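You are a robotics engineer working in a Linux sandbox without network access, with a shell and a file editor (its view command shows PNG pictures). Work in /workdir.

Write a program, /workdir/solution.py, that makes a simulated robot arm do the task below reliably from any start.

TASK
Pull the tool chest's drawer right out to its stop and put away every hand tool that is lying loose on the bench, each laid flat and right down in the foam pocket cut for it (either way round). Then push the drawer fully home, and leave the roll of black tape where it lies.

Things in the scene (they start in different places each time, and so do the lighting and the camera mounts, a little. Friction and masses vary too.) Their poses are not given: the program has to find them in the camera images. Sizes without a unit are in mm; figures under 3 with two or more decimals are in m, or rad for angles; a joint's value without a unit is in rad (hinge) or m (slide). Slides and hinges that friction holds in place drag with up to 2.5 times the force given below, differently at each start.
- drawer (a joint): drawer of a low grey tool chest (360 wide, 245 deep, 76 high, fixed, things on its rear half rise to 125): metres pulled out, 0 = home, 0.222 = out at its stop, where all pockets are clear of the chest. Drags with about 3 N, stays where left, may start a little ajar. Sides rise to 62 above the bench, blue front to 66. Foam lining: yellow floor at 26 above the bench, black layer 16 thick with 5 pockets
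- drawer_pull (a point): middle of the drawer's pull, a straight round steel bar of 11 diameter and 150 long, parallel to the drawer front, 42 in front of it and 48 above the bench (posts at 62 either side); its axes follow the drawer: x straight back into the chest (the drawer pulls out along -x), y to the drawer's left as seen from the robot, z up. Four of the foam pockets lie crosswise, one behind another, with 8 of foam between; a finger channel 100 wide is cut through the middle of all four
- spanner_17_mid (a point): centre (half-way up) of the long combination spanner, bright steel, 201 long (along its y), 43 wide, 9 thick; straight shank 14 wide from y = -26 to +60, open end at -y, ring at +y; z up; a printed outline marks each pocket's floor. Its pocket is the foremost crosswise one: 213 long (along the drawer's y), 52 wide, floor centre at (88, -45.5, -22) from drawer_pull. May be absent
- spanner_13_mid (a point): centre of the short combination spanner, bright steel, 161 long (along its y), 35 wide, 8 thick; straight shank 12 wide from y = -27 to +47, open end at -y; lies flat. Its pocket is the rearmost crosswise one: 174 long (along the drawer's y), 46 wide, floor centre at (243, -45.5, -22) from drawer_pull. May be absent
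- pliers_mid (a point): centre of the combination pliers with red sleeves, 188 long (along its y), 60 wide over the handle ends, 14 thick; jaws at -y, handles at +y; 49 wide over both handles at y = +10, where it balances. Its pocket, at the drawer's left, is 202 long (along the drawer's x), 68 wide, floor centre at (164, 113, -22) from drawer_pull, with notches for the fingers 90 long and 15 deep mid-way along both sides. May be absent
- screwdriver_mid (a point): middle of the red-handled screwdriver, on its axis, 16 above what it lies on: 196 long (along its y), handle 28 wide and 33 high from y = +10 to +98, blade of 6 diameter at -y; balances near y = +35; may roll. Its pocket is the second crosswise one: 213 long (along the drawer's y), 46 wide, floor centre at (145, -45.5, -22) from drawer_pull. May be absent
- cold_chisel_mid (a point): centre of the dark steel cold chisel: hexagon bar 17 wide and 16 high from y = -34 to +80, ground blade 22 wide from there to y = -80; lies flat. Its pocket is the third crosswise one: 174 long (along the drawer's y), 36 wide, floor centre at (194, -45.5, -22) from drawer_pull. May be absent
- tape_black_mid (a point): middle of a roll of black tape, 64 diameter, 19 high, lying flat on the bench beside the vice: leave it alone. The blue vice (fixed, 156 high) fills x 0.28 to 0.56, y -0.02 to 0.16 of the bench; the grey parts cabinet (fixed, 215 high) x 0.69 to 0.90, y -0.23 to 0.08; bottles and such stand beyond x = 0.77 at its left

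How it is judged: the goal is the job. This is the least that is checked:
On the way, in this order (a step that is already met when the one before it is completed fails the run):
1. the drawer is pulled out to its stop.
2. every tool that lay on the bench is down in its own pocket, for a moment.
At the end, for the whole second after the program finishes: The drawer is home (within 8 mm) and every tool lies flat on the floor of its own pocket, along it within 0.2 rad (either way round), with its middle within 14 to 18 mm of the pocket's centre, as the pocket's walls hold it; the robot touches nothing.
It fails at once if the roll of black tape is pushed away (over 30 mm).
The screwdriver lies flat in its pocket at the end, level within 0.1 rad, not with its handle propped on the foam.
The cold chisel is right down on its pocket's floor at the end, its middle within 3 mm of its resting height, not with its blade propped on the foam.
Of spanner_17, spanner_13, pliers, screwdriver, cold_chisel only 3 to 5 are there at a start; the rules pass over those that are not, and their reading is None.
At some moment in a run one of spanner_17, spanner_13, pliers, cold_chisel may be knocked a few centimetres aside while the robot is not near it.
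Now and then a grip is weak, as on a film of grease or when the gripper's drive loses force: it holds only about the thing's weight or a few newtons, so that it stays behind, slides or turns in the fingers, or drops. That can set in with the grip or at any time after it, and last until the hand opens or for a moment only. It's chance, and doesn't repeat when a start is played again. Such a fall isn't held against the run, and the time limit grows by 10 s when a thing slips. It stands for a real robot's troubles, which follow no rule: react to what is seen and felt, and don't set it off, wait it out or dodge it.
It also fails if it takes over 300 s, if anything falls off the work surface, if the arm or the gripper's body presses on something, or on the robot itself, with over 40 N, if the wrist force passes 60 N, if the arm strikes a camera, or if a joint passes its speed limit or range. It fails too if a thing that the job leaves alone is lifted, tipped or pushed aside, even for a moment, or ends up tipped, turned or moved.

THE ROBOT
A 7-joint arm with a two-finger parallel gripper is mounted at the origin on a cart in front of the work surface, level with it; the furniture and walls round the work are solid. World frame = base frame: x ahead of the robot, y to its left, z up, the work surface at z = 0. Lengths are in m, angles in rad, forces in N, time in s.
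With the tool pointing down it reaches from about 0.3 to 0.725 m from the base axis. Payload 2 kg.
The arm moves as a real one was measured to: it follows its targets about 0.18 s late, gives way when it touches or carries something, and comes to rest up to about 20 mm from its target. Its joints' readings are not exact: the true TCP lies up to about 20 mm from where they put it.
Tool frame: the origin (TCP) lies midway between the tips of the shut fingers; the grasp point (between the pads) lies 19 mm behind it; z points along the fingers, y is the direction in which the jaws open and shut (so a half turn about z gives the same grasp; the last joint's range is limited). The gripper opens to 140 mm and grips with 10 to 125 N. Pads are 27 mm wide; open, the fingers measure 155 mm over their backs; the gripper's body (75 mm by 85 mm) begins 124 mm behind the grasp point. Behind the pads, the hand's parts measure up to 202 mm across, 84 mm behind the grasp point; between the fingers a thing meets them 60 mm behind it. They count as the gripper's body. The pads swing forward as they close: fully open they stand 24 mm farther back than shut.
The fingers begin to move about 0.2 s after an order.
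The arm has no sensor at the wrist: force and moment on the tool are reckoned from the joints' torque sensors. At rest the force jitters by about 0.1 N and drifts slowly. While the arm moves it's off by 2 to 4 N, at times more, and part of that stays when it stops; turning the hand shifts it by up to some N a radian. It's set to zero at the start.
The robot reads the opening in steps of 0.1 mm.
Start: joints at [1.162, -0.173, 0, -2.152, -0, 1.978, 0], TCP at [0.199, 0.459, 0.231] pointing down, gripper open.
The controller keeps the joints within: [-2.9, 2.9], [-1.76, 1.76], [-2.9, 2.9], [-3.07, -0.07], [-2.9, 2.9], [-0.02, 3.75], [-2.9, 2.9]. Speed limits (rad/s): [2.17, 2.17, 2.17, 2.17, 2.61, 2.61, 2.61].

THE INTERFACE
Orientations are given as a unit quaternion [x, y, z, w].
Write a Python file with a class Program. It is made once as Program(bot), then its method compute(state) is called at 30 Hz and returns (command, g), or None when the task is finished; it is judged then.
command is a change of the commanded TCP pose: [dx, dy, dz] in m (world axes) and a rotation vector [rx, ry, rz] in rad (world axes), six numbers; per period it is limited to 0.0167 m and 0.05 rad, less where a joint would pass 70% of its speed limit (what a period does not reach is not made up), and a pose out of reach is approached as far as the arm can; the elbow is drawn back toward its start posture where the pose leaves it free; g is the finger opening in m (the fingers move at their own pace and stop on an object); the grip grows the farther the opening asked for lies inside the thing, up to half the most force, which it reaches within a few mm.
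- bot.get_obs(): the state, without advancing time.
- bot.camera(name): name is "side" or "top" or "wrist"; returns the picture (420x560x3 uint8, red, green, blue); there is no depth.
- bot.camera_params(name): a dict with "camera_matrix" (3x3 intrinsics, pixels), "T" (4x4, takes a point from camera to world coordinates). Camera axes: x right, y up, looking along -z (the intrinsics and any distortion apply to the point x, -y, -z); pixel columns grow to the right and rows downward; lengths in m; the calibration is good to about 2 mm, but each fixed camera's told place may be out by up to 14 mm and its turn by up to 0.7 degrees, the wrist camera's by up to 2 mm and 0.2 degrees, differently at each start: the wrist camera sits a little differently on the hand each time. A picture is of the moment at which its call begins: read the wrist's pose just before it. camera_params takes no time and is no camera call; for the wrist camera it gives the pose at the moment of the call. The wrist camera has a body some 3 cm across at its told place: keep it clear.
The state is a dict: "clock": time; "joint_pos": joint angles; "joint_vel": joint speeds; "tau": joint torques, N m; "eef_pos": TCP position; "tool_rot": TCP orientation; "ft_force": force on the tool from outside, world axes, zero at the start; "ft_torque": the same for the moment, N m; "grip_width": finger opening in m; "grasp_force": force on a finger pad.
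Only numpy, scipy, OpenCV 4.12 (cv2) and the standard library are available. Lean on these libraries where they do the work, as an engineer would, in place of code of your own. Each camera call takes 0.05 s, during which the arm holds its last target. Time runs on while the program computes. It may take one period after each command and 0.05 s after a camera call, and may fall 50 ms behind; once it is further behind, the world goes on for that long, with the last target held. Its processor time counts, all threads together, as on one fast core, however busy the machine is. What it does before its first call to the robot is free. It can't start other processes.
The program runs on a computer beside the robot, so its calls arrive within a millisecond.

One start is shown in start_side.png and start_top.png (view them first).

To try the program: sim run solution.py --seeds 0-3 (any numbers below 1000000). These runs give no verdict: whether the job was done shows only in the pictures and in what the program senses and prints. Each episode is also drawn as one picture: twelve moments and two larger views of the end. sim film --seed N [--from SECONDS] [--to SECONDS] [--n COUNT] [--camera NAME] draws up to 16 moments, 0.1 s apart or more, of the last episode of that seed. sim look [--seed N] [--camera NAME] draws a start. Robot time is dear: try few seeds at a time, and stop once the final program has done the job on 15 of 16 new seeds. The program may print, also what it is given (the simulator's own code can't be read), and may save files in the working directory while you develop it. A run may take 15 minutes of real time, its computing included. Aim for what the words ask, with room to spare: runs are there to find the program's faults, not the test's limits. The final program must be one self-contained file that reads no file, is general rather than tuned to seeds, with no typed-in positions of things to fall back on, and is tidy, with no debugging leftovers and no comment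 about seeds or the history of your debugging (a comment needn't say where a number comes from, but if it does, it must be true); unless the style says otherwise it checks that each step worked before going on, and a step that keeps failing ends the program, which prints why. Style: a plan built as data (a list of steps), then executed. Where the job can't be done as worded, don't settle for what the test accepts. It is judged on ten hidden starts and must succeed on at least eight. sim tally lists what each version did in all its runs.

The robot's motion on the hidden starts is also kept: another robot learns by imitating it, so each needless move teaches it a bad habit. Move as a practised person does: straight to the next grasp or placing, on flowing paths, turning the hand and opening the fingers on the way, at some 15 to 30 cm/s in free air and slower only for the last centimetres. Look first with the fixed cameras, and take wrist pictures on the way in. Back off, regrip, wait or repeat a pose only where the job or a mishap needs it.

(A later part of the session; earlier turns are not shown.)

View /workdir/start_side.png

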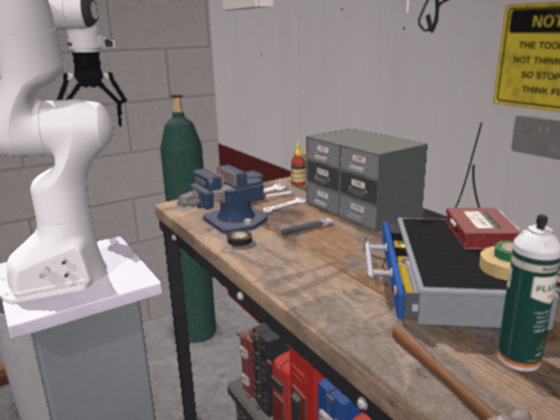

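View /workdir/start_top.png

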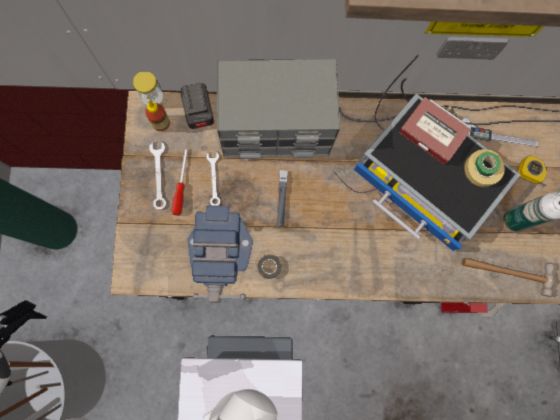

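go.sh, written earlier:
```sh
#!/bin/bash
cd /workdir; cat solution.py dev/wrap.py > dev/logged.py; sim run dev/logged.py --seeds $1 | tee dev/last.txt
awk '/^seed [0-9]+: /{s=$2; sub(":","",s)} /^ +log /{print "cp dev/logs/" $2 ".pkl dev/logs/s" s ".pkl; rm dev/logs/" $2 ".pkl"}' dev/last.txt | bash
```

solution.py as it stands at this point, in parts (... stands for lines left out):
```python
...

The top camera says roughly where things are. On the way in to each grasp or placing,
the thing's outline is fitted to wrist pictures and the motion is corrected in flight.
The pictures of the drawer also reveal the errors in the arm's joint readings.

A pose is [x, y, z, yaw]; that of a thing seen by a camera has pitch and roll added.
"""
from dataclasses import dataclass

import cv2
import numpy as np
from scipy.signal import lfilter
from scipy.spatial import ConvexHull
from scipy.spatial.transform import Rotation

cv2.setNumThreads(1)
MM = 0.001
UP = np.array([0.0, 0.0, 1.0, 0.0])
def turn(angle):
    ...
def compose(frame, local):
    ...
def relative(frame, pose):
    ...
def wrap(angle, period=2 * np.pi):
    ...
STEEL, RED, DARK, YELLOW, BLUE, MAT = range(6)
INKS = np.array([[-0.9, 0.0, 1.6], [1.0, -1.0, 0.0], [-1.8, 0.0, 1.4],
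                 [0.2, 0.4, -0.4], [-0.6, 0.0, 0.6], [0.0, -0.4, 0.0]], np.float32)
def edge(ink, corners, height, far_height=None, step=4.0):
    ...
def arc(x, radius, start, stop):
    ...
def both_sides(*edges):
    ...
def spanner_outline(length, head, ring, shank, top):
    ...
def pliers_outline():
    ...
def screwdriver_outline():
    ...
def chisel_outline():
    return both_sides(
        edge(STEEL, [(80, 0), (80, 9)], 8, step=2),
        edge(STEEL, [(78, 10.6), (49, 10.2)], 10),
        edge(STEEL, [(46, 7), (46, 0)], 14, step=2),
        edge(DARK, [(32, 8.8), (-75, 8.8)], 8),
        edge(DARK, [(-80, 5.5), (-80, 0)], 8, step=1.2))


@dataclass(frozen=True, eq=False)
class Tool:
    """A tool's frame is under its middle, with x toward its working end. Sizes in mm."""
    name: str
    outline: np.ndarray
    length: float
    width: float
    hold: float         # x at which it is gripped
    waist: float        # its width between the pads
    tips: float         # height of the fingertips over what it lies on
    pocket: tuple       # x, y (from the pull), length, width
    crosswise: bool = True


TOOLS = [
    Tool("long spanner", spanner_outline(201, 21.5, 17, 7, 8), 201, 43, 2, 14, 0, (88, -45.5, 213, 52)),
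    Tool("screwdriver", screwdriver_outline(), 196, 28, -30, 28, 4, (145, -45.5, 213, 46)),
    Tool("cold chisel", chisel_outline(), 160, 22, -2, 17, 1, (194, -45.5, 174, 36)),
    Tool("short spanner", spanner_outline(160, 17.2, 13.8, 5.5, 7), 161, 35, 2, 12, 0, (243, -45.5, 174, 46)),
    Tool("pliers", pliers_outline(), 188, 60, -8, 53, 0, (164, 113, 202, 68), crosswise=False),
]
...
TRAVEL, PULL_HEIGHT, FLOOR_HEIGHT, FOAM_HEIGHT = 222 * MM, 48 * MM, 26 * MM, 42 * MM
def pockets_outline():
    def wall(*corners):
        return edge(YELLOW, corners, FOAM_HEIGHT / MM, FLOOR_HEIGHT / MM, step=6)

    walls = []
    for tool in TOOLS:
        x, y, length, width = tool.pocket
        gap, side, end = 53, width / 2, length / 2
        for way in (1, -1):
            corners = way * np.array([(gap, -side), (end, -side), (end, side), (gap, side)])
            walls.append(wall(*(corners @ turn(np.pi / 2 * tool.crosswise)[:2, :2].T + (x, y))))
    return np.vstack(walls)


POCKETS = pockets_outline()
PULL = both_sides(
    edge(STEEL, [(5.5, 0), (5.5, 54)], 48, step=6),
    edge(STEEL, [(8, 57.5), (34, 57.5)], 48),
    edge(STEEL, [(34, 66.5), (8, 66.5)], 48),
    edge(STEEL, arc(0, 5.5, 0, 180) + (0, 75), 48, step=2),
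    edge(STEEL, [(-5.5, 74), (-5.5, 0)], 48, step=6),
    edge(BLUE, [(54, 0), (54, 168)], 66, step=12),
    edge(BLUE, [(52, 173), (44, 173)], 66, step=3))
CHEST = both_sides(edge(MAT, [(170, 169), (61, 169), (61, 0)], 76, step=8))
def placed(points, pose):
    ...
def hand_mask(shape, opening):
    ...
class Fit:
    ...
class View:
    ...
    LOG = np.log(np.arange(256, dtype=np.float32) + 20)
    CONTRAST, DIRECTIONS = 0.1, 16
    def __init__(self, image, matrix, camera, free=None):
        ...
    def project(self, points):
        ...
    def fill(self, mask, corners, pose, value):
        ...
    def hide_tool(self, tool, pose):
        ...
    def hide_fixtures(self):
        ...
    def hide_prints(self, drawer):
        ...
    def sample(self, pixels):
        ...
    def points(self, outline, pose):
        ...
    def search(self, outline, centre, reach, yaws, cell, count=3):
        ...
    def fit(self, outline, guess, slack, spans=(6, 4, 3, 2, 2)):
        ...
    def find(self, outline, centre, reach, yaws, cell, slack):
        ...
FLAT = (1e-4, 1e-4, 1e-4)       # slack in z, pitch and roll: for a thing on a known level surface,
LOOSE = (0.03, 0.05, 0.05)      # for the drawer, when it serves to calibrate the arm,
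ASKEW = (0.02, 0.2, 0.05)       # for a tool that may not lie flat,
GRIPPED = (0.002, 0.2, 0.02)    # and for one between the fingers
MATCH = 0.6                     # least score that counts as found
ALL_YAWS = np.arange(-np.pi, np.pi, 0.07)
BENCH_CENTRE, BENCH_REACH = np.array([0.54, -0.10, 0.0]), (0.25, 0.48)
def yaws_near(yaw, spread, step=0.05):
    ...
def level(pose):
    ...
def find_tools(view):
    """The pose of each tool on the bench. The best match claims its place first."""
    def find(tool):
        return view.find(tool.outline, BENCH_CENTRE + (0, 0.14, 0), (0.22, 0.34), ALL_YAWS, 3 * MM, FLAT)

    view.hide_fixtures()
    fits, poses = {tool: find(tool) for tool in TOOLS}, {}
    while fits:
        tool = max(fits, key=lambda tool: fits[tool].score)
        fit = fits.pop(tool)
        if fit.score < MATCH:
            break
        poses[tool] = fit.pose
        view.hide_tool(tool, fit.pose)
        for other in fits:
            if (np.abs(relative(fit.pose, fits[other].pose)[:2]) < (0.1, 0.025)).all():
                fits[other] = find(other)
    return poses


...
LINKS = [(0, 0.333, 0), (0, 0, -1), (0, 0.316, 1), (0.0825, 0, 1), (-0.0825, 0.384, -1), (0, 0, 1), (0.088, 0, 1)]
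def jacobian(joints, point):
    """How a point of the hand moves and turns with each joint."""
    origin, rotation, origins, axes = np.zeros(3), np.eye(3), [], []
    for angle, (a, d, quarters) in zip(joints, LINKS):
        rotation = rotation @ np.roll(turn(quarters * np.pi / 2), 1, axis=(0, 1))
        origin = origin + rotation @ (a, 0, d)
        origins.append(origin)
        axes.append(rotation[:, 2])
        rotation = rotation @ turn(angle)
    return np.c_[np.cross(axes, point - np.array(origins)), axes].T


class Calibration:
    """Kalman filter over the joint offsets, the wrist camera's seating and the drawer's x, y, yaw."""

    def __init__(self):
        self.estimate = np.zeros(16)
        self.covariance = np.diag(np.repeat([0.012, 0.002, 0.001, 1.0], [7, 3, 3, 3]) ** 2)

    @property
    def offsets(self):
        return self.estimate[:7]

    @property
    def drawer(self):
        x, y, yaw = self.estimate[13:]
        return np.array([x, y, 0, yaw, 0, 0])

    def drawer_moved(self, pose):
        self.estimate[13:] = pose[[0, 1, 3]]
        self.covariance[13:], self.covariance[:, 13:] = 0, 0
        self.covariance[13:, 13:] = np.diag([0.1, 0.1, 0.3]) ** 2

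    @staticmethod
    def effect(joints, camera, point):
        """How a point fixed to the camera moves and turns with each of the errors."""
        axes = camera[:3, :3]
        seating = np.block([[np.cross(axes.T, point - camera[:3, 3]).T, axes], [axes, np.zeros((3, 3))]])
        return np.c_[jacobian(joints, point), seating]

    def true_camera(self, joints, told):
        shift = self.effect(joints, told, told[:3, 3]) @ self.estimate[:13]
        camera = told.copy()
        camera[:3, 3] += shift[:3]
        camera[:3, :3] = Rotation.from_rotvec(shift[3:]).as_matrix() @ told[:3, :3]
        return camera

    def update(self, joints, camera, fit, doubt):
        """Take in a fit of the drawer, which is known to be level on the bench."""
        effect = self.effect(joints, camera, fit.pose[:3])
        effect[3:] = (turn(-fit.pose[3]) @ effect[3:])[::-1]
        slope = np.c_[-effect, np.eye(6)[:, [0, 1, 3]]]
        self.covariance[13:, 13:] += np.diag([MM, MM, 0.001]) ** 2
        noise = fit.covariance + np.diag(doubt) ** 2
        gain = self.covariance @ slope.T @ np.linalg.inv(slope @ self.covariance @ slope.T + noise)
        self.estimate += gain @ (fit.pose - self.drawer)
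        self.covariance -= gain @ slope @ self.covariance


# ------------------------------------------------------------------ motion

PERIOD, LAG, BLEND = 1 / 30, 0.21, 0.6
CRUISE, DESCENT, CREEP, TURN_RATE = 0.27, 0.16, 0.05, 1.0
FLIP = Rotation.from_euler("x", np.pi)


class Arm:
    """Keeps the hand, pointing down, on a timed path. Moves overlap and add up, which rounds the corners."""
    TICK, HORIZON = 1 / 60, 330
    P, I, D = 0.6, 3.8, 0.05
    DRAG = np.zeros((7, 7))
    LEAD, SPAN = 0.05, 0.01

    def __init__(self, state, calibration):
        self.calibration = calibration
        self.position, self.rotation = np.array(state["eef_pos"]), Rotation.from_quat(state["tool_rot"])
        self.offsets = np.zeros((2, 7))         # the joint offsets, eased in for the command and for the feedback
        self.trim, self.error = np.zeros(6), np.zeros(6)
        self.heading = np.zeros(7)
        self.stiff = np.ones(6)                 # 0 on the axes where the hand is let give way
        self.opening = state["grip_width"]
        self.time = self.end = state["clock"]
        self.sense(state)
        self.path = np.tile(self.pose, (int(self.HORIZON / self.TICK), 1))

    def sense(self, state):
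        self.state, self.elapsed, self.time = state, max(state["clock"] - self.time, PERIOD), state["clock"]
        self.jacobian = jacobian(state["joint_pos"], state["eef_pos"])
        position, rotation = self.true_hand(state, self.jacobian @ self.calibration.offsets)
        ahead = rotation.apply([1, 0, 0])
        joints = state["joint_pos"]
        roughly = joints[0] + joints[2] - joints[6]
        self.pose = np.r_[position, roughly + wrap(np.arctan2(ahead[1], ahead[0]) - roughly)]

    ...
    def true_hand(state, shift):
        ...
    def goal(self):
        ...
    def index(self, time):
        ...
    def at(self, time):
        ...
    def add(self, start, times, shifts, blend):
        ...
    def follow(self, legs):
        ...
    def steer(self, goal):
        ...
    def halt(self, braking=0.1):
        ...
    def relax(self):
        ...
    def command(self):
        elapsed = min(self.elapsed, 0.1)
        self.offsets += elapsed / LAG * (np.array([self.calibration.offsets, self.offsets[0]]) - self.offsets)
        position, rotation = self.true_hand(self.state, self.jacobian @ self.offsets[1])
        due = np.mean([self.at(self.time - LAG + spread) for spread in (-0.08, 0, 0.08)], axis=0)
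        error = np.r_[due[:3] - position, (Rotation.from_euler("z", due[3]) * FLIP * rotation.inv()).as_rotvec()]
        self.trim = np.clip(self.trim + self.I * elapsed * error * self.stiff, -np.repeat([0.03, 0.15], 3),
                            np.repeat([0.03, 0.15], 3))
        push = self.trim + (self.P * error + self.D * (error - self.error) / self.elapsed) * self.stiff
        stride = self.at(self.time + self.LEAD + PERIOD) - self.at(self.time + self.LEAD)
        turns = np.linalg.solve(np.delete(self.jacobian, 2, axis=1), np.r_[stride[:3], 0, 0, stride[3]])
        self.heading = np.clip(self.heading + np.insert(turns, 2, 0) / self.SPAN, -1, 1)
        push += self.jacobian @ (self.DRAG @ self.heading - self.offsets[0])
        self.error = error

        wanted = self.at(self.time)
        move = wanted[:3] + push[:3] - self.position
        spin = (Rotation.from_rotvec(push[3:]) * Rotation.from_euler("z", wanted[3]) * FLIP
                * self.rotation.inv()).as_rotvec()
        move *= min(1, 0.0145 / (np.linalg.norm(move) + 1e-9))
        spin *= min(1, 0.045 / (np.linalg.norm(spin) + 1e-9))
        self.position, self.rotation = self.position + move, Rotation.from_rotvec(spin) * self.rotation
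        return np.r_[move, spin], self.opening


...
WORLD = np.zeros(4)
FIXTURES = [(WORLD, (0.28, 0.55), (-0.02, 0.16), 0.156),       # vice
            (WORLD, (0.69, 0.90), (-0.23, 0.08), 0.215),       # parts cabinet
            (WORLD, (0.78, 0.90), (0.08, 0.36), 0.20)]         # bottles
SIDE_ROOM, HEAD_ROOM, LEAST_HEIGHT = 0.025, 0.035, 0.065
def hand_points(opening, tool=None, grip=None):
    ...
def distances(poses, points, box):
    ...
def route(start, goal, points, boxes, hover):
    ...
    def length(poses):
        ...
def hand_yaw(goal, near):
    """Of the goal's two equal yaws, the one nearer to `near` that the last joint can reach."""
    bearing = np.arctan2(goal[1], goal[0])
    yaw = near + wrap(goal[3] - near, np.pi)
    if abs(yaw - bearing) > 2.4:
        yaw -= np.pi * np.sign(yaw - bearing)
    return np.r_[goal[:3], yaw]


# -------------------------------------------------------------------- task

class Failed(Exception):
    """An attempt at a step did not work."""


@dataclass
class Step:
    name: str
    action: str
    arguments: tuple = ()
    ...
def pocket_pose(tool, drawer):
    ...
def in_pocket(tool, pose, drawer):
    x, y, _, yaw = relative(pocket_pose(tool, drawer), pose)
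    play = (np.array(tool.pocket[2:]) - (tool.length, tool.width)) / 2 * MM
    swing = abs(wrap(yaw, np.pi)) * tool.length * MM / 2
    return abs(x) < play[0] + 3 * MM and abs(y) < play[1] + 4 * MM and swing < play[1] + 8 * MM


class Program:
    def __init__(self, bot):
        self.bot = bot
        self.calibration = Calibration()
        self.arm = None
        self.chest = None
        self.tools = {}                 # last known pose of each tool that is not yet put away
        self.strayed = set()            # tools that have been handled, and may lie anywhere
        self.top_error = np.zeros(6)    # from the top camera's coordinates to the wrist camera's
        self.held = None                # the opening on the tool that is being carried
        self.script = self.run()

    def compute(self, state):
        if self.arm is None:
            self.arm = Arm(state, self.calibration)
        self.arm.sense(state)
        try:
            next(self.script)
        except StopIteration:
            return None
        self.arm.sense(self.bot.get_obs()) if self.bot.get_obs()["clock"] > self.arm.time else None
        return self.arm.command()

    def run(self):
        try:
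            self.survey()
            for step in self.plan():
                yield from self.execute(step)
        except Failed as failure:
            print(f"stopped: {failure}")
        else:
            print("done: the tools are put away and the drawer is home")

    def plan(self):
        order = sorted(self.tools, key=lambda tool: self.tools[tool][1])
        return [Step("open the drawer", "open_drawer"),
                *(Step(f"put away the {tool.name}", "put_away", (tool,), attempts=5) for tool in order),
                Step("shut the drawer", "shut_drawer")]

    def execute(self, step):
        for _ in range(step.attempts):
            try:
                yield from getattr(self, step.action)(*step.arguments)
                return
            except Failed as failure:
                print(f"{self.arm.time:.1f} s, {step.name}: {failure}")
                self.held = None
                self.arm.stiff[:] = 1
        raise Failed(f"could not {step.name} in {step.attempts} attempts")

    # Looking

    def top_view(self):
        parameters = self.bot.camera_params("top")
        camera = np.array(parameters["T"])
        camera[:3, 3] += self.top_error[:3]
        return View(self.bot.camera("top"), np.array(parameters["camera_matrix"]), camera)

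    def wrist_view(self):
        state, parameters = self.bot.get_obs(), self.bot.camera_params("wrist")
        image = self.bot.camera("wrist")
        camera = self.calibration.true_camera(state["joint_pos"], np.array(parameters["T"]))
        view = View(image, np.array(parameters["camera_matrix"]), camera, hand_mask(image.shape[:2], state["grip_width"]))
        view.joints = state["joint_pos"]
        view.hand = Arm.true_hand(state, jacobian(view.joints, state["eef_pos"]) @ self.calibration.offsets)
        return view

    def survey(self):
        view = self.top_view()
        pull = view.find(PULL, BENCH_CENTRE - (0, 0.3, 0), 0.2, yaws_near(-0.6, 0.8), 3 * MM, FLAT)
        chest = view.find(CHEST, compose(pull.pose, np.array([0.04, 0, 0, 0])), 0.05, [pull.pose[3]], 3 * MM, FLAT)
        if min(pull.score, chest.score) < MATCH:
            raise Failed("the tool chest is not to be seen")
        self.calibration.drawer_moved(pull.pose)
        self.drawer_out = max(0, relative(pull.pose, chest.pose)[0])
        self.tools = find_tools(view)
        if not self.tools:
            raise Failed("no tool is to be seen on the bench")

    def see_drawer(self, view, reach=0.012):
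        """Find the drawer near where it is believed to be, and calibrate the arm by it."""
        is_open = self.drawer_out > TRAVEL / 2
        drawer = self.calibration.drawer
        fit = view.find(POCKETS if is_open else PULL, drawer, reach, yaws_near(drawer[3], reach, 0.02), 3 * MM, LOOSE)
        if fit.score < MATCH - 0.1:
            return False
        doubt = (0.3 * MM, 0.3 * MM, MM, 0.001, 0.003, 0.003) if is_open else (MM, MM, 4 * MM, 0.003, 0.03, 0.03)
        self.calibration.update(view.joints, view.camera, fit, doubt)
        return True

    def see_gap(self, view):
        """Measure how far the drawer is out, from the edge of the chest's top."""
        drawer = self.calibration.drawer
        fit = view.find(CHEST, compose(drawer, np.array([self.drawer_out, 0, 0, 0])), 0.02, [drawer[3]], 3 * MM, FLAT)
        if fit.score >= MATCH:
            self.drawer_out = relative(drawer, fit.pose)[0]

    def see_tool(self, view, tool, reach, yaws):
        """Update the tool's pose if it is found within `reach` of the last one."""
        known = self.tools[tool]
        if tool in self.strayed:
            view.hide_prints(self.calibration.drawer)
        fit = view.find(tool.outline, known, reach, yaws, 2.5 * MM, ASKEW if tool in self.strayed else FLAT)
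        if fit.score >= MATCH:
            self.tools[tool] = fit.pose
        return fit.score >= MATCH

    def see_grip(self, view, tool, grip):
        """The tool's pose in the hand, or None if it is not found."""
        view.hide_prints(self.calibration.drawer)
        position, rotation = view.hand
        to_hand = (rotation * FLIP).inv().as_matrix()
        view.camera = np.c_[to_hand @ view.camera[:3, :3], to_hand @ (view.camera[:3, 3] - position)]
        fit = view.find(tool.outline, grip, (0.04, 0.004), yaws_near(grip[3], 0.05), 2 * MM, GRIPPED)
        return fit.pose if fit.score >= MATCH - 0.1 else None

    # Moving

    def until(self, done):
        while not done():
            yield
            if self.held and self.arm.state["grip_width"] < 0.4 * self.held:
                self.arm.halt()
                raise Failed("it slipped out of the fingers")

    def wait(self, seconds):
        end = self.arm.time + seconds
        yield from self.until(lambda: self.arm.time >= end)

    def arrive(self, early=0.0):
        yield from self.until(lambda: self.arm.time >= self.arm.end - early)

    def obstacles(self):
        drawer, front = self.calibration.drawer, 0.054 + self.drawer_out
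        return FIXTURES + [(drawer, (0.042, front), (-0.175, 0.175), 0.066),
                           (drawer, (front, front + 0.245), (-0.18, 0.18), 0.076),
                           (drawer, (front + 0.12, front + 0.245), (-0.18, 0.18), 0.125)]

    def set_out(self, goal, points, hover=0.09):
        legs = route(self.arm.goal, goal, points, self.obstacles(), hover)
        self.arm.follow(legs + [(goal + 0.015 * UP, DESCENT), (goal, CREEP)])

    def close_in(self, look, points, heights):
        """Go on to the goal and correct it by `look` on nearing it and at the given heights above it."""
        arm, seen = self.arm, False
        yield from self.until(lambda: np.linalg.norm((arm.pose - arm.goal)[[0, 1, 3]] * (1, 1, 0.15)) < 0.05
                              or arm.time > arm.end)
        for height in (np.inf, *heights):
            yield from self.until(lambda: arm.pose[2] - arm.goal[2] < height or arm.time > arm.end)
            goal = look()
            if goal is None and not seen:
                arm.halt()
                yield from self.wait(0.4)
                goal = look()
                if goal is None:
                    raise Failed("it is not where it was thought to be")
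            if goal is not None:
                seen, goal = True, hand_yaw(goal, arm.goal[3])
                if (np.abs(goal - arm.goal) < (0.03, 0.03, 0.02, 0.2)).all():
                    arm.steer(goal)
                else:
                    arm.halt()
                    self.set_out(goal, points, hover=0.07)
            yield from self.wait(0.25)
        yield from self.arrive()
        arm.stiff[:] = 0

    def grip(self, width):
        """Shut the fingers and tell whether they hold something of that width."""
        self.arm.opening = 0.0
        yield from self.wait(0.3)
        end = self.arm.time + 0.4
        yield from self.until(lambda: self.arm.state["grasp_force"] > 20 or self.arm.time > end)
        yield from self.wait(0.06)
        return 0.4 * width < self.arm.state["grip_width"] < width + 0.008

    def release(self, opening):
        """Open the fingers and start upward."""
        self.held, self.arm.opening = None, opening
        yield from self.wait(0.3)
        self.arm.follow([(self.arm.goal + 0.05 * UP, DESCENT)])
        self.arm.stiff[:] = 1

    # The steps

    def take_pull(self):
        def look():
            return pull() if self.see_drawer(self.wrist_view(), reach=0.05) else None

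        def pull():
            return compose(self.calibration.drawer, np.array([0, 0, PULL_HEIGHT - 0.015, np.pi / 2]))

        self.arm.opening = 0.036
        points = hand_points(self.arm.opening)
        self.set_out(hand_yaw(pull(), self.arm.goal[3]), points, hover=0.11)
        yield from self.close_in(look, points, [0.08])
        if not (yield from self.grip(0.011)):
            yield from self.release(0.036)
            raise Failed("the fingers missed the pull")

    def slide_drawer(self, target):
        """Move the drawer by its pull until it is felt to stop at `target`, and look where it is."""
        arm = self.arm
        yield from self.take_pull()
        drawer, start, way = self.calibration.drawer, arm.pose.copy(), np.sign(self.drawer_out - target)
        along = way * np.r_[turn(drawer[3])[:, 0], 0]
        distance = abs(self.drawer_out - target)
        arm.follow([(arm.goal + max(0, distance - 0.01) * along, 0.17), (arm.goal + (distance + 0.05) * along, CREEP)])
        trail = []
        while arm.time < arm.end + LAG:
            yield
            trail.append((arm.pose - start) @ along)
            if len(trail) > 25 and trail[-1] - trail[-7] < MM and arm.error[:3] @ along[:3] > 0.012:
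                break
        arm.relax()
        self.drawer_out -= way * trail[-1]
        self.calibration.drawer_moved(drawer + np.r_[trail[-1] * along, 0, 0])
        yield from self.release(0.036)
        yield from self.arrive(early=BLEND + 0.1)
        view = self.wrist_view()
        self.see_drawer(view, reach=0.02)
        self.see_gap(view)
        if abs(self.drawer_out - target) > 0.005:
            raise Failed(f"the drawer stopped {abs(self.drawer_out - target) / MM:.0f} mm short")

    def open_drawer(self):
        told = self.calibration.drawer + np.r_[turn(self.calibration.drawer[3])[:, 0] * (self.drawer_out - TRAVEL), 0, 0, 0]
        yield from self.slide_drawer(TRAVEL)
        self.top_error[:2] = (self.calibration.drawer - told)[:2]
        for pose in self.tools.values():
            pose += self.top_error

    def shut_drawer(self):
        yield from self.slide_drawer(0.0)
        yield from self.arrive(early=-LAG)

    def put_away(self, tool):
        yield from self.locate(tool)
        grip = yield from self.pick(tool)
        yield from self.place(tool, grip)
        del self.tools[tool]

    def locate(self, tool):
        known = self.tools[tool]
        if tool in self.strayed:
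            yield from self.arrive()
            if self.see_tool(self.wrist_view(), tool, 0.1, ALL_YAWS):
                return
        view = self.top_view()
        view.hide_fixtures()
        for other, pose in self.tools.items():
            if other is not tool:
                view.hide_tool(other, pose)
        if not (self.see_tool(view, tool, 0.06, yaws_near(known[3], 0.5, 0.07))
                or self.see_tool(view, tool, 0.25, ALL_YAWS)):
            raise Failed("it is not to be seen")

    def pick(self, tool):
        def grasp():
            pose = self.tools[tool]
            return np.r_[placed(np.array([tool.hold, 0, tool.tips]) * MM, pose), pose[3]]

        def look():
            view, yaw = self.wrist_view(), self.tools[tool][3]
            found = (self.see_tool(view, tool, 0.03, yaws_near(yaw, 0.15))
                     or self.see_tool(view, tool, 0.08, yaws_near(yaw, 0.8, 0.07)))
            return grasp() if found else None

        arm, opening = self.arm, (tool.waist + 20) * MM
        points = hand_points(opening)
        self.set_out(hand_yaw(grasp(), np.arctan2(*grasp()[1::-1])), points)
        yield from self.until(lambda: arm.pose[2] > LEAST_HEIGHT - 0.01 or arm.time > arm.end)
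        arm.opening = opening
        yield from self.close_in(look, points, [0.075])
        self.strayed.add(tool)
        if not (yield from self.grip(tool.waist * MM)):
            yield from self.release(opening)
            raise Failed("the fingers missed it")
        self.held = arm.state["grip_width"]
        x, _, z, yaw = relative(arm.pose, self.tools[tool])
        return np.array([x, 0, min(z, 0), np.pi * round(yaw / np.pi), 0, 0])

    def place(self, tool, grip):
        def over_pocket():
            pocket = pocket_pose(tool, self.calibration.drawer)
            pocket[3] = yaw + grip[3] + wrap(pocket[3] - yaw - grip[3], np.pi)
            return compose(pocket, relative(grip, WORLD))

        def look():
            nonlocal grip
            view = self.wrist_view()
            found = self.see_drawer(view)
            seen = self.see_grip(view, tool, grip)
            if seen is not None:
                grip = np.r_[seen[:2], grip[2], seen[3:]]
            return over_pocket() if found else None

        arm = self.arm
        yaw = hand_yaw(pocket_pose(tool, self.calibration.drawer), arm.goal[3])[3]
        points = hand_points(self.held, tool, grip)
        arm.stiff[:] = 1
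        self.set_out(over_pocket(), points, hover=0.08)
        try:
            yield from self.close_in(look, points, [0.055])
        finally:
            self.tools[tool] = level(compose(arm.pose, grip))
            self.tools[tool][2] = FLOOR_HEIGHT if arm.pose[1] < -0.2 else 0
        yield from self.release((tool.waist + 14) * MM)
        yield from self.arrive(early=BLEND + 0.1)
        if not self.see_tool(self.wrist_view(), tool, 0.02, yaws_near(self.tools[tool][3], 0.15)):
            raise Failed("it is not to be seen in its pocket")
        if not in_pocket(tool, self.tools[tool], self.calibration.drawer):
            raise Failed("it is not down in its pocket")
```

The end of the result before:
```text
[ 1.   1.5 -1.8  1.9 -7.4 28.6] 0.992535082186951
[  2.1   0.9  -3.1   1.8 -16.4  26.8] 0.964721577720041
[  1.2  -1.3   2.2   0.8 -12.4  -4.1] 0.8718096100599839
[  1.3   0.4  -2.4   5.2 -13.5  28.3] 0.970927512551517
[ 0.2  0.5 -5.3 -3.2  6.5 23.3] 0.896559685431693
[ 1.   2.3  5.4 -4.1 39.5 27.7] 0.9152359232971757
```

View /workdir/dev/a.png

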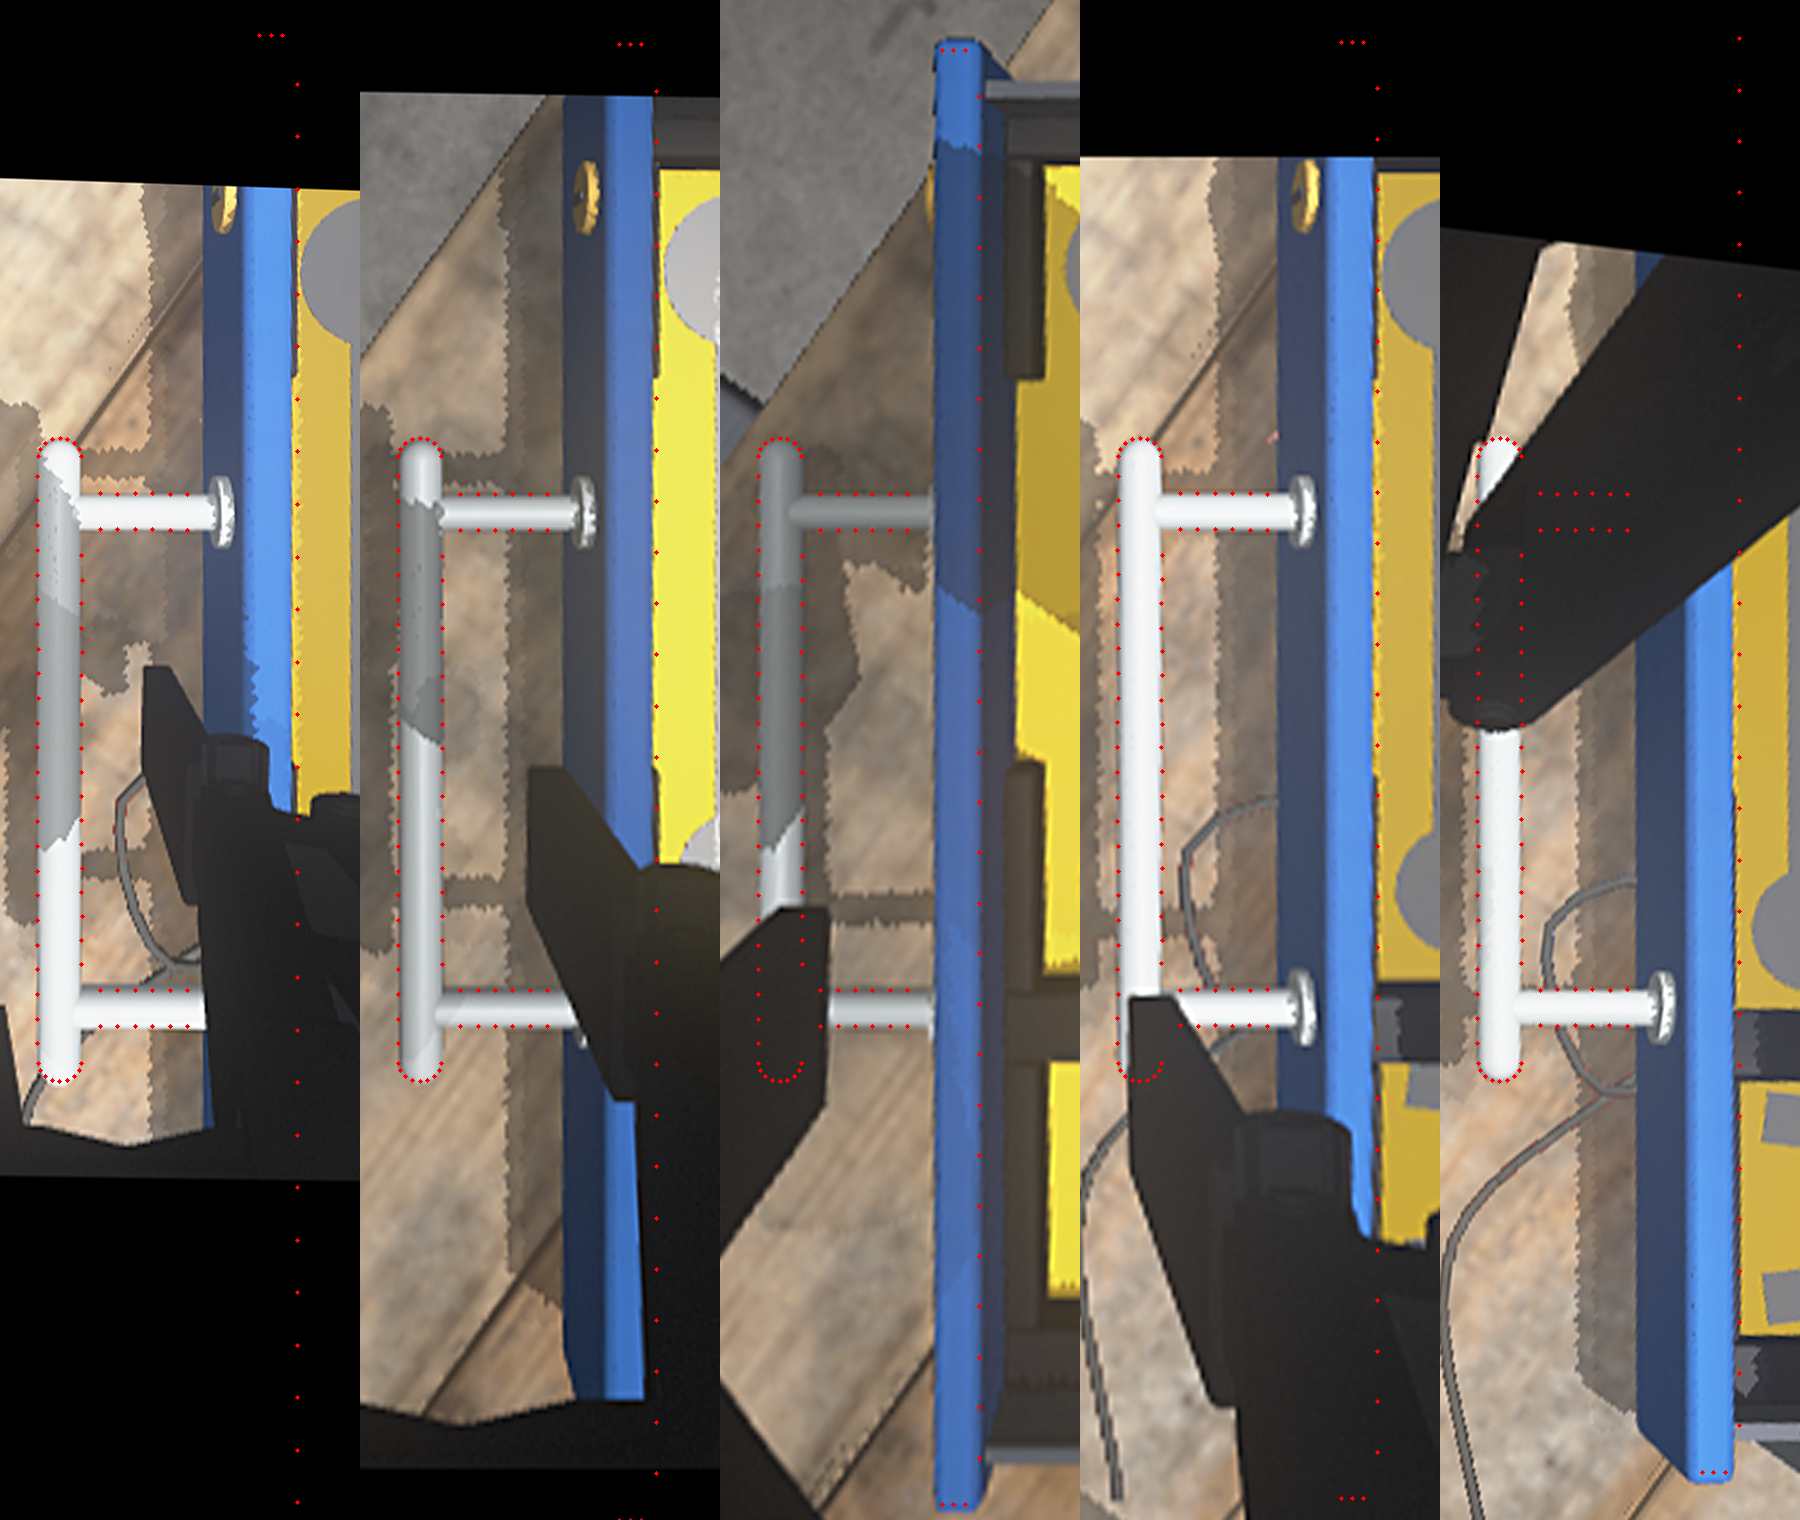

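```bash
cd /workdir; python3 - <<'E'
s=open('solution.py').read()
def rep(a,b):
    global s
    assert s.count(a)==1,(a,s.count(a)); s=s.replace(a,b)
rep("edge(BLUE, [(54, 0), (54, 168)], 66, step=12)","edge(BLUE, [(53.5, 0), (53.5, 168)], 65, step=12)")
rep("edge(BLUE, [(52, 173), (44, 173)], 66, step=3)","edge(BLUE, [(52, 175), (44, 175)], 65, step=3)")
rep("    return np.vstack(walls)\n","    walls = np.vstack(walls)\n    return walls[walls[:, 0] > 70 * MM]         # the drawer's front often hides the foremost walls\n")
rep("PERIOD, LAG, BLEND = 1 / 30, 0.21, 0.6\nCRUISE, DESCENT, CREEP, TURN_RATE = 0.27, 0.16, 0.05, 1.0","PERIOD, LAG, BLEND, SHUTTER_LAG = 1 / 30, 0.22, 0.75, 0.008\nCRUISE, DESCENT, CREEP, TURN_RATE = 0.27, 0.17, 0.055, 1.1")
rep('''    P, I, D = 0.6, 3.8, 0.05
    DRAG = np.zeros((7, 7))
    LEAD, SPAN = 0.05, 0.01
''','''    P, I, D = np.repeat([(0.7, 4.4, 0.06), (0.5, 3.2, 0.02)], 3, axis=0).T       # on position, on rotation
    TRIM_LIMIT = np.repeat([0.03, 0.15], 3)
    # How far each joint (row) trails because of the friction in each moving joint (column), in rad.
    DRAG = np.diag([0, 0.008, 0, 0.010, 0.012, 0.016, 0.012])
    DRAG[[1, 3, 3, 5], [3, 1, 5, 3]] = 0.005, 0.005, -0.007, -0.004
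''')
rep("self.at(self.time + self.LEAD + PERIOD) - self.at(self.time + self.LEAD)","self.at(self.time + PERIOD) - self.at(self.time)")
rep("/ self.SPAN, -1, 1)","/ 0.01, -1, 1)")
rep("        self.heading = np.zeros(7)\n","        self.heading = np.zeros(7)              # the way each joint last turned\n")
rep('''-np.repeat([0.03, 0.15], 3),
                            np.repeat([0.03, 0.15], 3))''','''-self.TRIM_LIMIT, self.TRIM_LIMIT)''')
rep('''    def true_camera(self, joints, told):
        shift = self.effect(joints, told, told[:3, 3]) @ self.estimate[:13]''','''    def true_camera(self, joints, told, delay=0):
        """The wrist camera's pose, given the told one and the joints' travel since the exposure."""
        shift = self.effect(joints, told, told[:3, 3]) @ (self.estimate[:13] - np.r_[np.zeros(7) + delay, np.zeros(6)])''')
rep("    crosswise: bool = True\n","    crosswise: bool = True\n    match: float = 0.6  # least score that counts as found\n")
rep("(194, -45.5, 174, 36)),","(194, -45.5, 174, 36), match=0.7),")
rep('''        tool = max(fits, key=lambda tool: fits[tool].score)
        fit = fits.pop(tool)
        if fit.score < MATCH:
            break
''','''        tool = max(fits, key=lambda tool: fits[tool].score)
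        fit = fits.pop(tool)
        if fit.score < tool.match:
            continue
''')
a=s.index("class Program:")
s=s[:a]+'''class Program:
    def __init__(self, bot):
        self.bot = bot
        self.calibration = Calibration()
        self.arm = None
        self.drawer_out = 0.0
        self.tools = {}                 # last known pose of each tool that is not yet put away
        self.strayed = set()            # tools that have been handled, and may lie anywhere and anyhow
        self.top_error = np.zeros(6)    # from the top camera's coordinates to the wrist camera's
        self.held = None                # the opening on the tool that is being carried
        self.script = self.run()

    def compute(self, state):
        if self.arm is None:
            self.arm = Arm(state, self.calibration)
        self.arm.sense(state)
        return self.arm.command() if next(self.script, "over") is None else None

    def run(self):
        try:
            self.survey()
            for step in self.plan():
                yield from self.execute(step)
        except Failed as failure:
            print(f"stopped: {failure}")
        else:
            print("done: the tools are put away and the drawer is home")

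    def plan(self):
        order = sorted(self.tools, key=lambda tool: self.tools[tool][1])
        return [Step("open the drawer", self.open_drawer),
                *(Step(f"put away the {tool.name}", self.put_away, (tool,), attempts=6) for tool in order),
                Step("shut the drawer", self.shut_drawer)]

    def execute(self, step):
        for _ in range(step.attempts):
            try:
                yield from step.action(*step.arguments)
                return
            except Failed as failure:
                print(f"{self.arm.time:.1f} s, {step.name}: {failure}")
                self.held, self.arm.stiff[:] = None, 1
        raise Failed(f"could not {step.name} in {step.attempts} attempts")

    # Looking

    def top_view(self):
        parameters, image = self.bot.camera_params("top"), self.bot.camera("top")
        self.arm.sense(self.bot.get_obs())
        camera = np.array(parameters["T"])
        camera[:3, 3] += self.top_error[:3]
        return View(image, np.array(parameters["camera_matrix"]), camera)

    def wrist_view(self):
        state, parameters, image = self.bot.get_obs(), self.bot.camera_params("wrist"), self.bot.camera("wrist")
        self.arm.sense(self.bot.get_obs())
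        joints, delay = state["joint_pos"], SHUTTER_LAG * state["joint_vel"]
        camera = self.calibration.true_camera(joints, np.array(parameters["T"]), delay)
        view = View(image, np.array(parameters["camera_matrix"]), camera, hand_mask(image.shape[:2], state["grip_width"]))
        view.joints = joints
        view.hand = Arm.true_hand(state, jacobian(joints, state["eef_pos"]) @ (self.calibration.offsets - delay))
        return view

    def survey(self):
        view = self.top_view()
        pull = view.find(PULL, BENCH_CENTRE - (0, 0.3, 0), 0.2, yaws_near(-0.6, 0.8), 3 * MM, FLAT)
        self.calibration.drawer_moved(pull.pose)
        if pull.score < MATCH or not self.see_gap(view, reach=0.08):
            raise Failed("the tool chest is not to be seen")
        view.fill(view.free, [(-10, -190, 60), (400, -190, 60), (400, 190, 60), (-10, 190, 60)], pull.pose, 0)
        self.tools = find_tools(view)
        if not self.tools:
            raise Failed("no tool is to be seen on the bench")
        self.arm.sense(self.bot.get_obs())

    def see_drawer(self, view, outline, reach=0.015):
        """Find the drawer near where it is believed to be, and calibrate the arm by it."""
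        drawer = self.calibration.drawer
        fit = view.find(outline, drawer, reach, yaws_near(drawer[3], min(reach, 0.06), 0.02), 3 * MM, LOOSE)
        if fit.score < MATCH:
            return False
        doubt = (0.5, 0.5, 1.5, 2, 6, 6) if outline is POCKETS else (1, 1, 3.5, 3, 20, 40)
        self.calibration.update(view.joints, view.camera, fit, np.array(doubt) * MM)
        return True

    def see_gap(self, view, reach=0.02):
        """Measure how far the drawer is out, from the edge of the chest's top."""
        drawer = self.calibration.drawer
        fit = view.find(CHEST, compose(drawer, np.array([self.drawer_out, 0, 0, 0])), reach, [drawer[3]], 3 * MM, FLAT)
        if fit.score >= MATCH:
            self.drawer_out = relative(drawer, fit.pose)[0]
        return fit.score >= MATCH

    def see_tool(self, view, tool, reach, yaws, heights=None):
        """Update the tool's pose if it is found within `reach` of the last one."""
        known, slack = self.tools[tool], FLAT
        if tool in self.strayed:
            view.hide_prints(self.calibration.drawer)
            slack = ASKEW
        fit = max((view.find(tool.outline, np.r_[known[:2], height], reach, yaws, 2.5 * MM, slack)
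                   for height in heights or [known[2]]), key=lambda fit: fit.score)
        if fit.score >= tool.match:
            self.tools[tool] = fit.pose
        return fit.score >= tool.match

    def see_grip(self, view, tool, grip):
        """The tool's pose in the hand, or None if it is not found."""
        view.hide_prints(self.calibration.drawer)
        position, rotation = view.hand
        to_hand = (rotation * FLIP).inv().as_matrix()
        view.camera = np.c_[to_hand @ view.camera[:3, :3], to_hand @ (view.camera[:3, 3] - position)]
        fit = view.find(tool.outline, grip, (0.04, 0.004), yaws_near(grip[3], 0.05), 2 * MM, GRIPPED)
        return fit.pose if fit.score >= MATCH - 0.1 else None

    # Moving

    def until(self, done):
        """Let time pass, watching the grip and the force on the hand."""
        arm, pressed = self.arm, 0
        while not done():
            yield
            if self.held and arm.state["grip_width"] < 0.4 * self.held:
                arm.halt()
                raise Failed("it slipped out of the fingers")
            pressed = pressed + 1 if np.linalg.norm(arm.state["ft_force"]) > 22 and arm.stiff.all() else 0
            if pressed > 2:
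                arm.relax()
                arm.follow([(arm.goal + 0.02 * UP, DESCENT)])
                raise Failed("the hand ran into something")

    def wait(self, seconds):
        end = self.arm.time + seconds
        yield from self.until(lambda: self.arm.time >= end)

    def arrive(self, early=0.0):
        yield from self.until(lambda: self.arm.time >= self.arm.end - early)

    def obstacles(self):
        drawer, front = self.calibration.drawer, 0.054 + self.drawer_out
        return FIXTURES + [(drawer, (0.042, front), (-0.175, 0.175), 0.066),
                           (drawer, (front, front + 0.245), (-0.18, 0.18), 0.076),
                           (drawer, (front + 0.12, front + 0.245), (-0.18, 0.18), 0.125)]

    def set_out(self, goal, points, hover=0.1):
        legs = route(self.arm.goal, goal, points, self.obstacles(), hover)
        self.arm.follow(legs + [(goal + 0.028 * UP, DESCENT), (goal, CREEP)])

    def close_in(self, look, points, height):
        """Go on to the goal, and correct it by `look` on nearing it and at `height` above it."""
        arm, seen = self.arm, False
        yield from self.until(lambda: np.linalg.norm((arm.pose - arm.goal)[[0, 1, 3]] * (1, 1, 0.15)) < 0.05
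                              or arm.time > arm.end)
        for above in (np.inf, height):
            yield from self.until(lambda: arm.pose[2] - arm.goal[2] < above or arm.time > arm.end)
            goal = look()
            if goal is None and not seen:
                arm.halt()
                yield from self.wait(0.5)
                goal = look()
                if goal is None:
                    raise Failed("it is not where it was thought to be")
            if goal is not None:
                goal = hand_yaw(goal, arm.goal[3])
                if (np.abs(goal - arm.goal) < np.array([0.035, 0.035, 0.02, 0.2]) / (1 + 2 * seen)).all():
                    arm.steer(goal)
                else:
                    arm.halt()
                    self.set_out(goal, points, hover=0.07)
                seen = True
            yield from self.wait(0.25)
        yield from self.arrive(early=0.1)
        arm.stiff[2] = 0

    def grip(self, width):
        """Shut the fingers and tell whether they hold something of that width."""
        arm = self.arm
        arm.opening = 0.0
        yield from self.wait(0.25)
        arm.stiff[:] = 0
        end = arm.time + 0.4
        yield from self.until(lambda: arm.state["grasp_force"] > 20 or arm.time > end)
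        yield
        return 0.35 * width < arm.state["grip_width"] < width + 0.008

    def release(self, opening):
        """Open the fingers and start upward."""
        self.held, self.arm.opening = None, opening
        yield from self.wait(0.15)
        self.arm.follow([(self.arm.goal + 0.05 * UP, DESCENT)])
        self.arm.stiff[:] = 1

    # The drawer

    def take_pull(self):
        def pull():
            return compose(self.calibration.drawer, np.array([0, 0, PULL_HEIGHT - 0.015, np.pi / 2]))

        def look():
            view = self.wrist_view()
            if self.see_drawer(view, PULL, reach=0.05):
                self.see_gap(view)
                return pull()

        self.arm.opening = 0.036
        points = hand_points(self.arm.opening)
        self.set_out(hand_yaw(pull(), self.arm.goal[3]), points, hover=0.11)
        yield from self.close_in(look, points, 0.07)
        if not (yield from self.grip(0.011)):
            yield from self.release(0.036)
            raise Failed("the fingers missed the pull")

    def slide_drawer(self, target):
        """Move the drawer by its pull until it is felt to stop, and see that it is `target` out."""
        arm = self.arm
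        yield from self.take_pull()
        drawer, out, start = self.calibration.drawer, self.drawer_out, arm.pose.copy()
        inward = np.r_[turn(drawer[3])[:, 0], 0]
        along, distance = inward * (-1 if target else 1), abs(out - target)
        arm.follow([(arm.goal + max(0, distance - 0.005) * along, 0.17), (arm.goal + (distance + 0.06) * along, CREEP)])
        trail, stopped = [], False
        while not stopped and arm.time < arm.end:
            yield
            trail.append((arm.pose - start) @ along)
            stopped = len(trail) > 25 and trail[-1] - trail[-6] < MM and arm.state["ft_force"] @ along[:3] < -9
        arm.relax()
        self.calibration.drawer_moved(drawer + np.r_[trail[-1] * along, 0, 0])
        yield from self.release(0.036)
        yield from self.arrive(early=BLEND)
        view = self.wrist_view()
        if not self.see_drawer(view, PULL, reach=0.04):
            raise Failed("the pull is not where the hand left it")
        self.drawer_out = out - relative(drawer, self.calibration.drawer)[0]
        tolerance = 0.003 if self.see_gap(view) else 0.012
        if not stopped or abs(self.drawer_out - target) > tolerance:
            raise Failed(f"the drawer is {self.drawer_out / MM:.0f} mm out and has not come to its stop")

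    def open_drawer(self):
        told = compose(self.calibration.drawer, np.array([self.drawer_out - TRAVEL, 0, 0, 0]))
        yield from self.slide_drawer(TRAVEL)
        self.top_error[:2] = self.calibration.drawer[:2] - told[:2]
        for pose in self.tools.values():
            pose += self.top_error

    def shut_drawer(self):
        yield from self.slide_drawer(0.0)
        yield from self.arrive(early=-LAG)

    # The tools

    def put_away(self, tool):
        yield from self.hunt(tool) if tool in self.strayed else self.locate(tool)
        grip = yield from self.pick(tool)
        yield from self.place(tool, grip)
        del self.tools[tool]

    def locate(self, tool):
        """Check from above that the tool still lies where it did."""
        view = self.top_view()
        view.hide_fixtures()
        for other, pose in self.tools.items():
            if other is not tool:
                view.hide_tool(other, pose)
        self.see_tool(view, tool, 0.08, yaws_near(self.tools[tool][3], 0.8, 0.07))
        yield from ()

    def hunt(self, tool):
        """Find a tool that has got away: from here, from above where it was lost, then with the arm aside."""
        arm, lost = self.arm, self.tools[tool]
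        arm.opening = max(arm.opening, 0.07) if arm.goal[2] > LEAST_HEIGHT else (tool.waist + 20) * MM
        yield from self.wait(0.45)
        aside = np.array([0.4, -0.45 if lost[1] > -0.15 else 0.25, 0.2, 0])
        for vantage in (None, np.r_[lost[:2] * min(1, 0.6 / np.linalg.norm(lost[:2])), 0.24, 0], aside):
            if vantage is not None:
                arm.follow(route(arm.goal, vantage, hand_points(arm.opening), self.obstacles(), 0))
                yield from self.arrive()
            view = self.top_view() if vantage is aside else self.wrist_view()
            if (self.see_tool(view, tool, 0.03, yaws_near(lost[3], 0.3))
                    or self.see_tool(view, tool, 0.2, ALL_YAWS, heights=(0, 0.035, 0.13))):
                return
        raise Failed("it is nowhere to be seen")

    def pick(self, tool):
        def grasp():
            pose = self.tools[tool]
            x, y, z = placed(np.array([tool.hold, 0, tool.tips]) * MM, pose)
            return np.array([x, y, max(z, 0), pose[3]])

        def look():
            view, yaw = self.wrist_view(), self.tools[tool][3]
            found = (self.see_tool(view, tool, 0.03, yaws_near(yaw, 0.15))
                     or self.see_tool(view, tool, 0.08, yaws_near(yaw, 0.8, 0.07)))
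            return grasp() if found else None

        arm, opening = self.arm, (tool.waist + 20) * MM
        points = hand_points(opening)
        self.set_out(hand_yaw(grasp(), np.arctan2(*grasp()[1::-1])), points)
        yield from self.until(lambda: arm.pose[2] > LEAST_HEIGHT - 0.01 or arm.time > arm.end)
        arm.opening = opening
        if not self.strayed:
            yield from self.until(lambda: arm.pose[2] > 0.092 or arm.time > arm.end)
            self.see_drawer(self.wrist_view(), POCKETS)
        yield from self.close_in(look, points, 0.07)
        self.strayed.add(tool)
        if not (yield from self.grip(tool.waist * MM)):
            yield from self.release(opening)
            raise Failed("the fingers missed it")
        self.held = arm.state["grip_width"]
        x, _, z, yaw = relative(arm.pose, self.tools[tool])
        return np.array([x, 0, z, np.pi * round(yaw / np.pi), self.tools[tool][4], 0])

    def place(self, tool, grip):
        def over_pocket():
            pocket = pocket_pose(tool, self.calibration.drawer)
            pocket[3] = yaw + grip[3] + wrap(pocket[3] - yaw - grip[3], np.pi)
            return compose(pocket, relative(grip, WORLD))

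        def look():
            nonlocal grip
            view = self.wrist_view()
            self.see_drawer(view, POCKETS)
            seen = self.see_grip(view, tool, grip)
            if seen is not None:
                grip = np.r_[seen[:2], grip[2], seen[3:]]
            return over_pocket()

        arm = self.arm
        yaw = hand_yaw(pocket_pose(tool, self.calibration.drawer), arm.goal[3])[3]
        points = hand_points(self.held, tool, grip)
        arm.stiff[:] = 1
        self.set_out(over_pocket(), points, hover=0.09)
        try:
            yield from self.close_in(look, points, 0.06)
        finally:
            self.tools[tool] = level(compose(arm.pose, grip))
            self.tools[tool][2] = FLOOR_HEIGHT if arm.pose[1] < -0.2 else 0
        yield from self.release((tool.waist + 14) * MM)
        yield from self.arrive(early=BLEND)
        if not self.see_tool(self.wrist_view(), tool, 0.02, yaws_near(self.tools[tool][3], 0.15)):
            raise Failed("it is not to be seen in its pocket")
        if not in_pocket(tool, self.tools[tool], self.calibration.drawer):
            raise Failed("it is not down in its pocket")
'''
rep("    action: str\n","    action: Callable\n")
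rep("from dataclasses import dataclass\n","from dataclasses import dataclass\nfrom typing import Callable\n")
rep('''        self.state, self.elapsed, self.time = state, max(state["clock"] - self.time, PERIOD), state["clock"]
''','''        self.state, self.time = state, state["clock"]
''')
rep('''        elapsed = min(self.elapsed, 0.1)
''','''        elapsed, self.commanded = np.clip(self.time - self.commanded, PERIOD, 0.12), self.time
''')
rep("/ self.elapsed)","/ elapsed)")
rep('self.time = self.end = state["clock"]','self.commanded = self.end = state["clock"]')
open('solution.py','w').write(s)
E
time dev/go.sh 0-3
```

```text
seed 0: ran (52.34 s, 0.59 s of it while the program computed)
  peaks (forces smoothed over 0.04 s; joint_speed as a share of its limit): {'wrist_N': 14.68, 'joint_speed': 0.58}
  printed:
    done: the tools are put away and the drawer is home
    log 298938
seed 1: ran (51.54 s, 0.46 s of it while the program computed)
  peaks (forces smoothed over 0.04 s; joint_speed as a share of its limit): {'wrist_N': 17.97, 'joint_speed': 0.56}
  printed:
    done: the tools are put away and the drawer is home
    log 288820
seed 2: ran (52.43 s, 0.48 s of it while the program computed)
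  peaks (forces smoothed over 0.04 s; joint_speed as a share of its limit): {'wrist_N': 15.46, 'joint_speed': 0.53}
  printed:
    done: the tools are put away and the drawer is home
    log 282105
seed 3: ran (54.03 s, 0.38 s of it while the program computed)
  peaks (forces smoothed over 0.04 s; joint_speed as a share of its limit): {'wrist_N': 18.75, 'joint_speed': 0.59}
  printed:
    done: the tools are put away and the drawer is home
    log 296424
seed 0 drawn, picture: /workdir/pics/film_9_0.png
seed 1 drawn, picture: /workdir/pics/film_9_1.png
seed 2 drawn, picture: /workdir/pics/film_9_2.png
seed 3 drawn, picture: /workdir/pics/film_9_3.png
4 run

real	2m7.727s
user	0m0.059s
sys	0m0.092s
```

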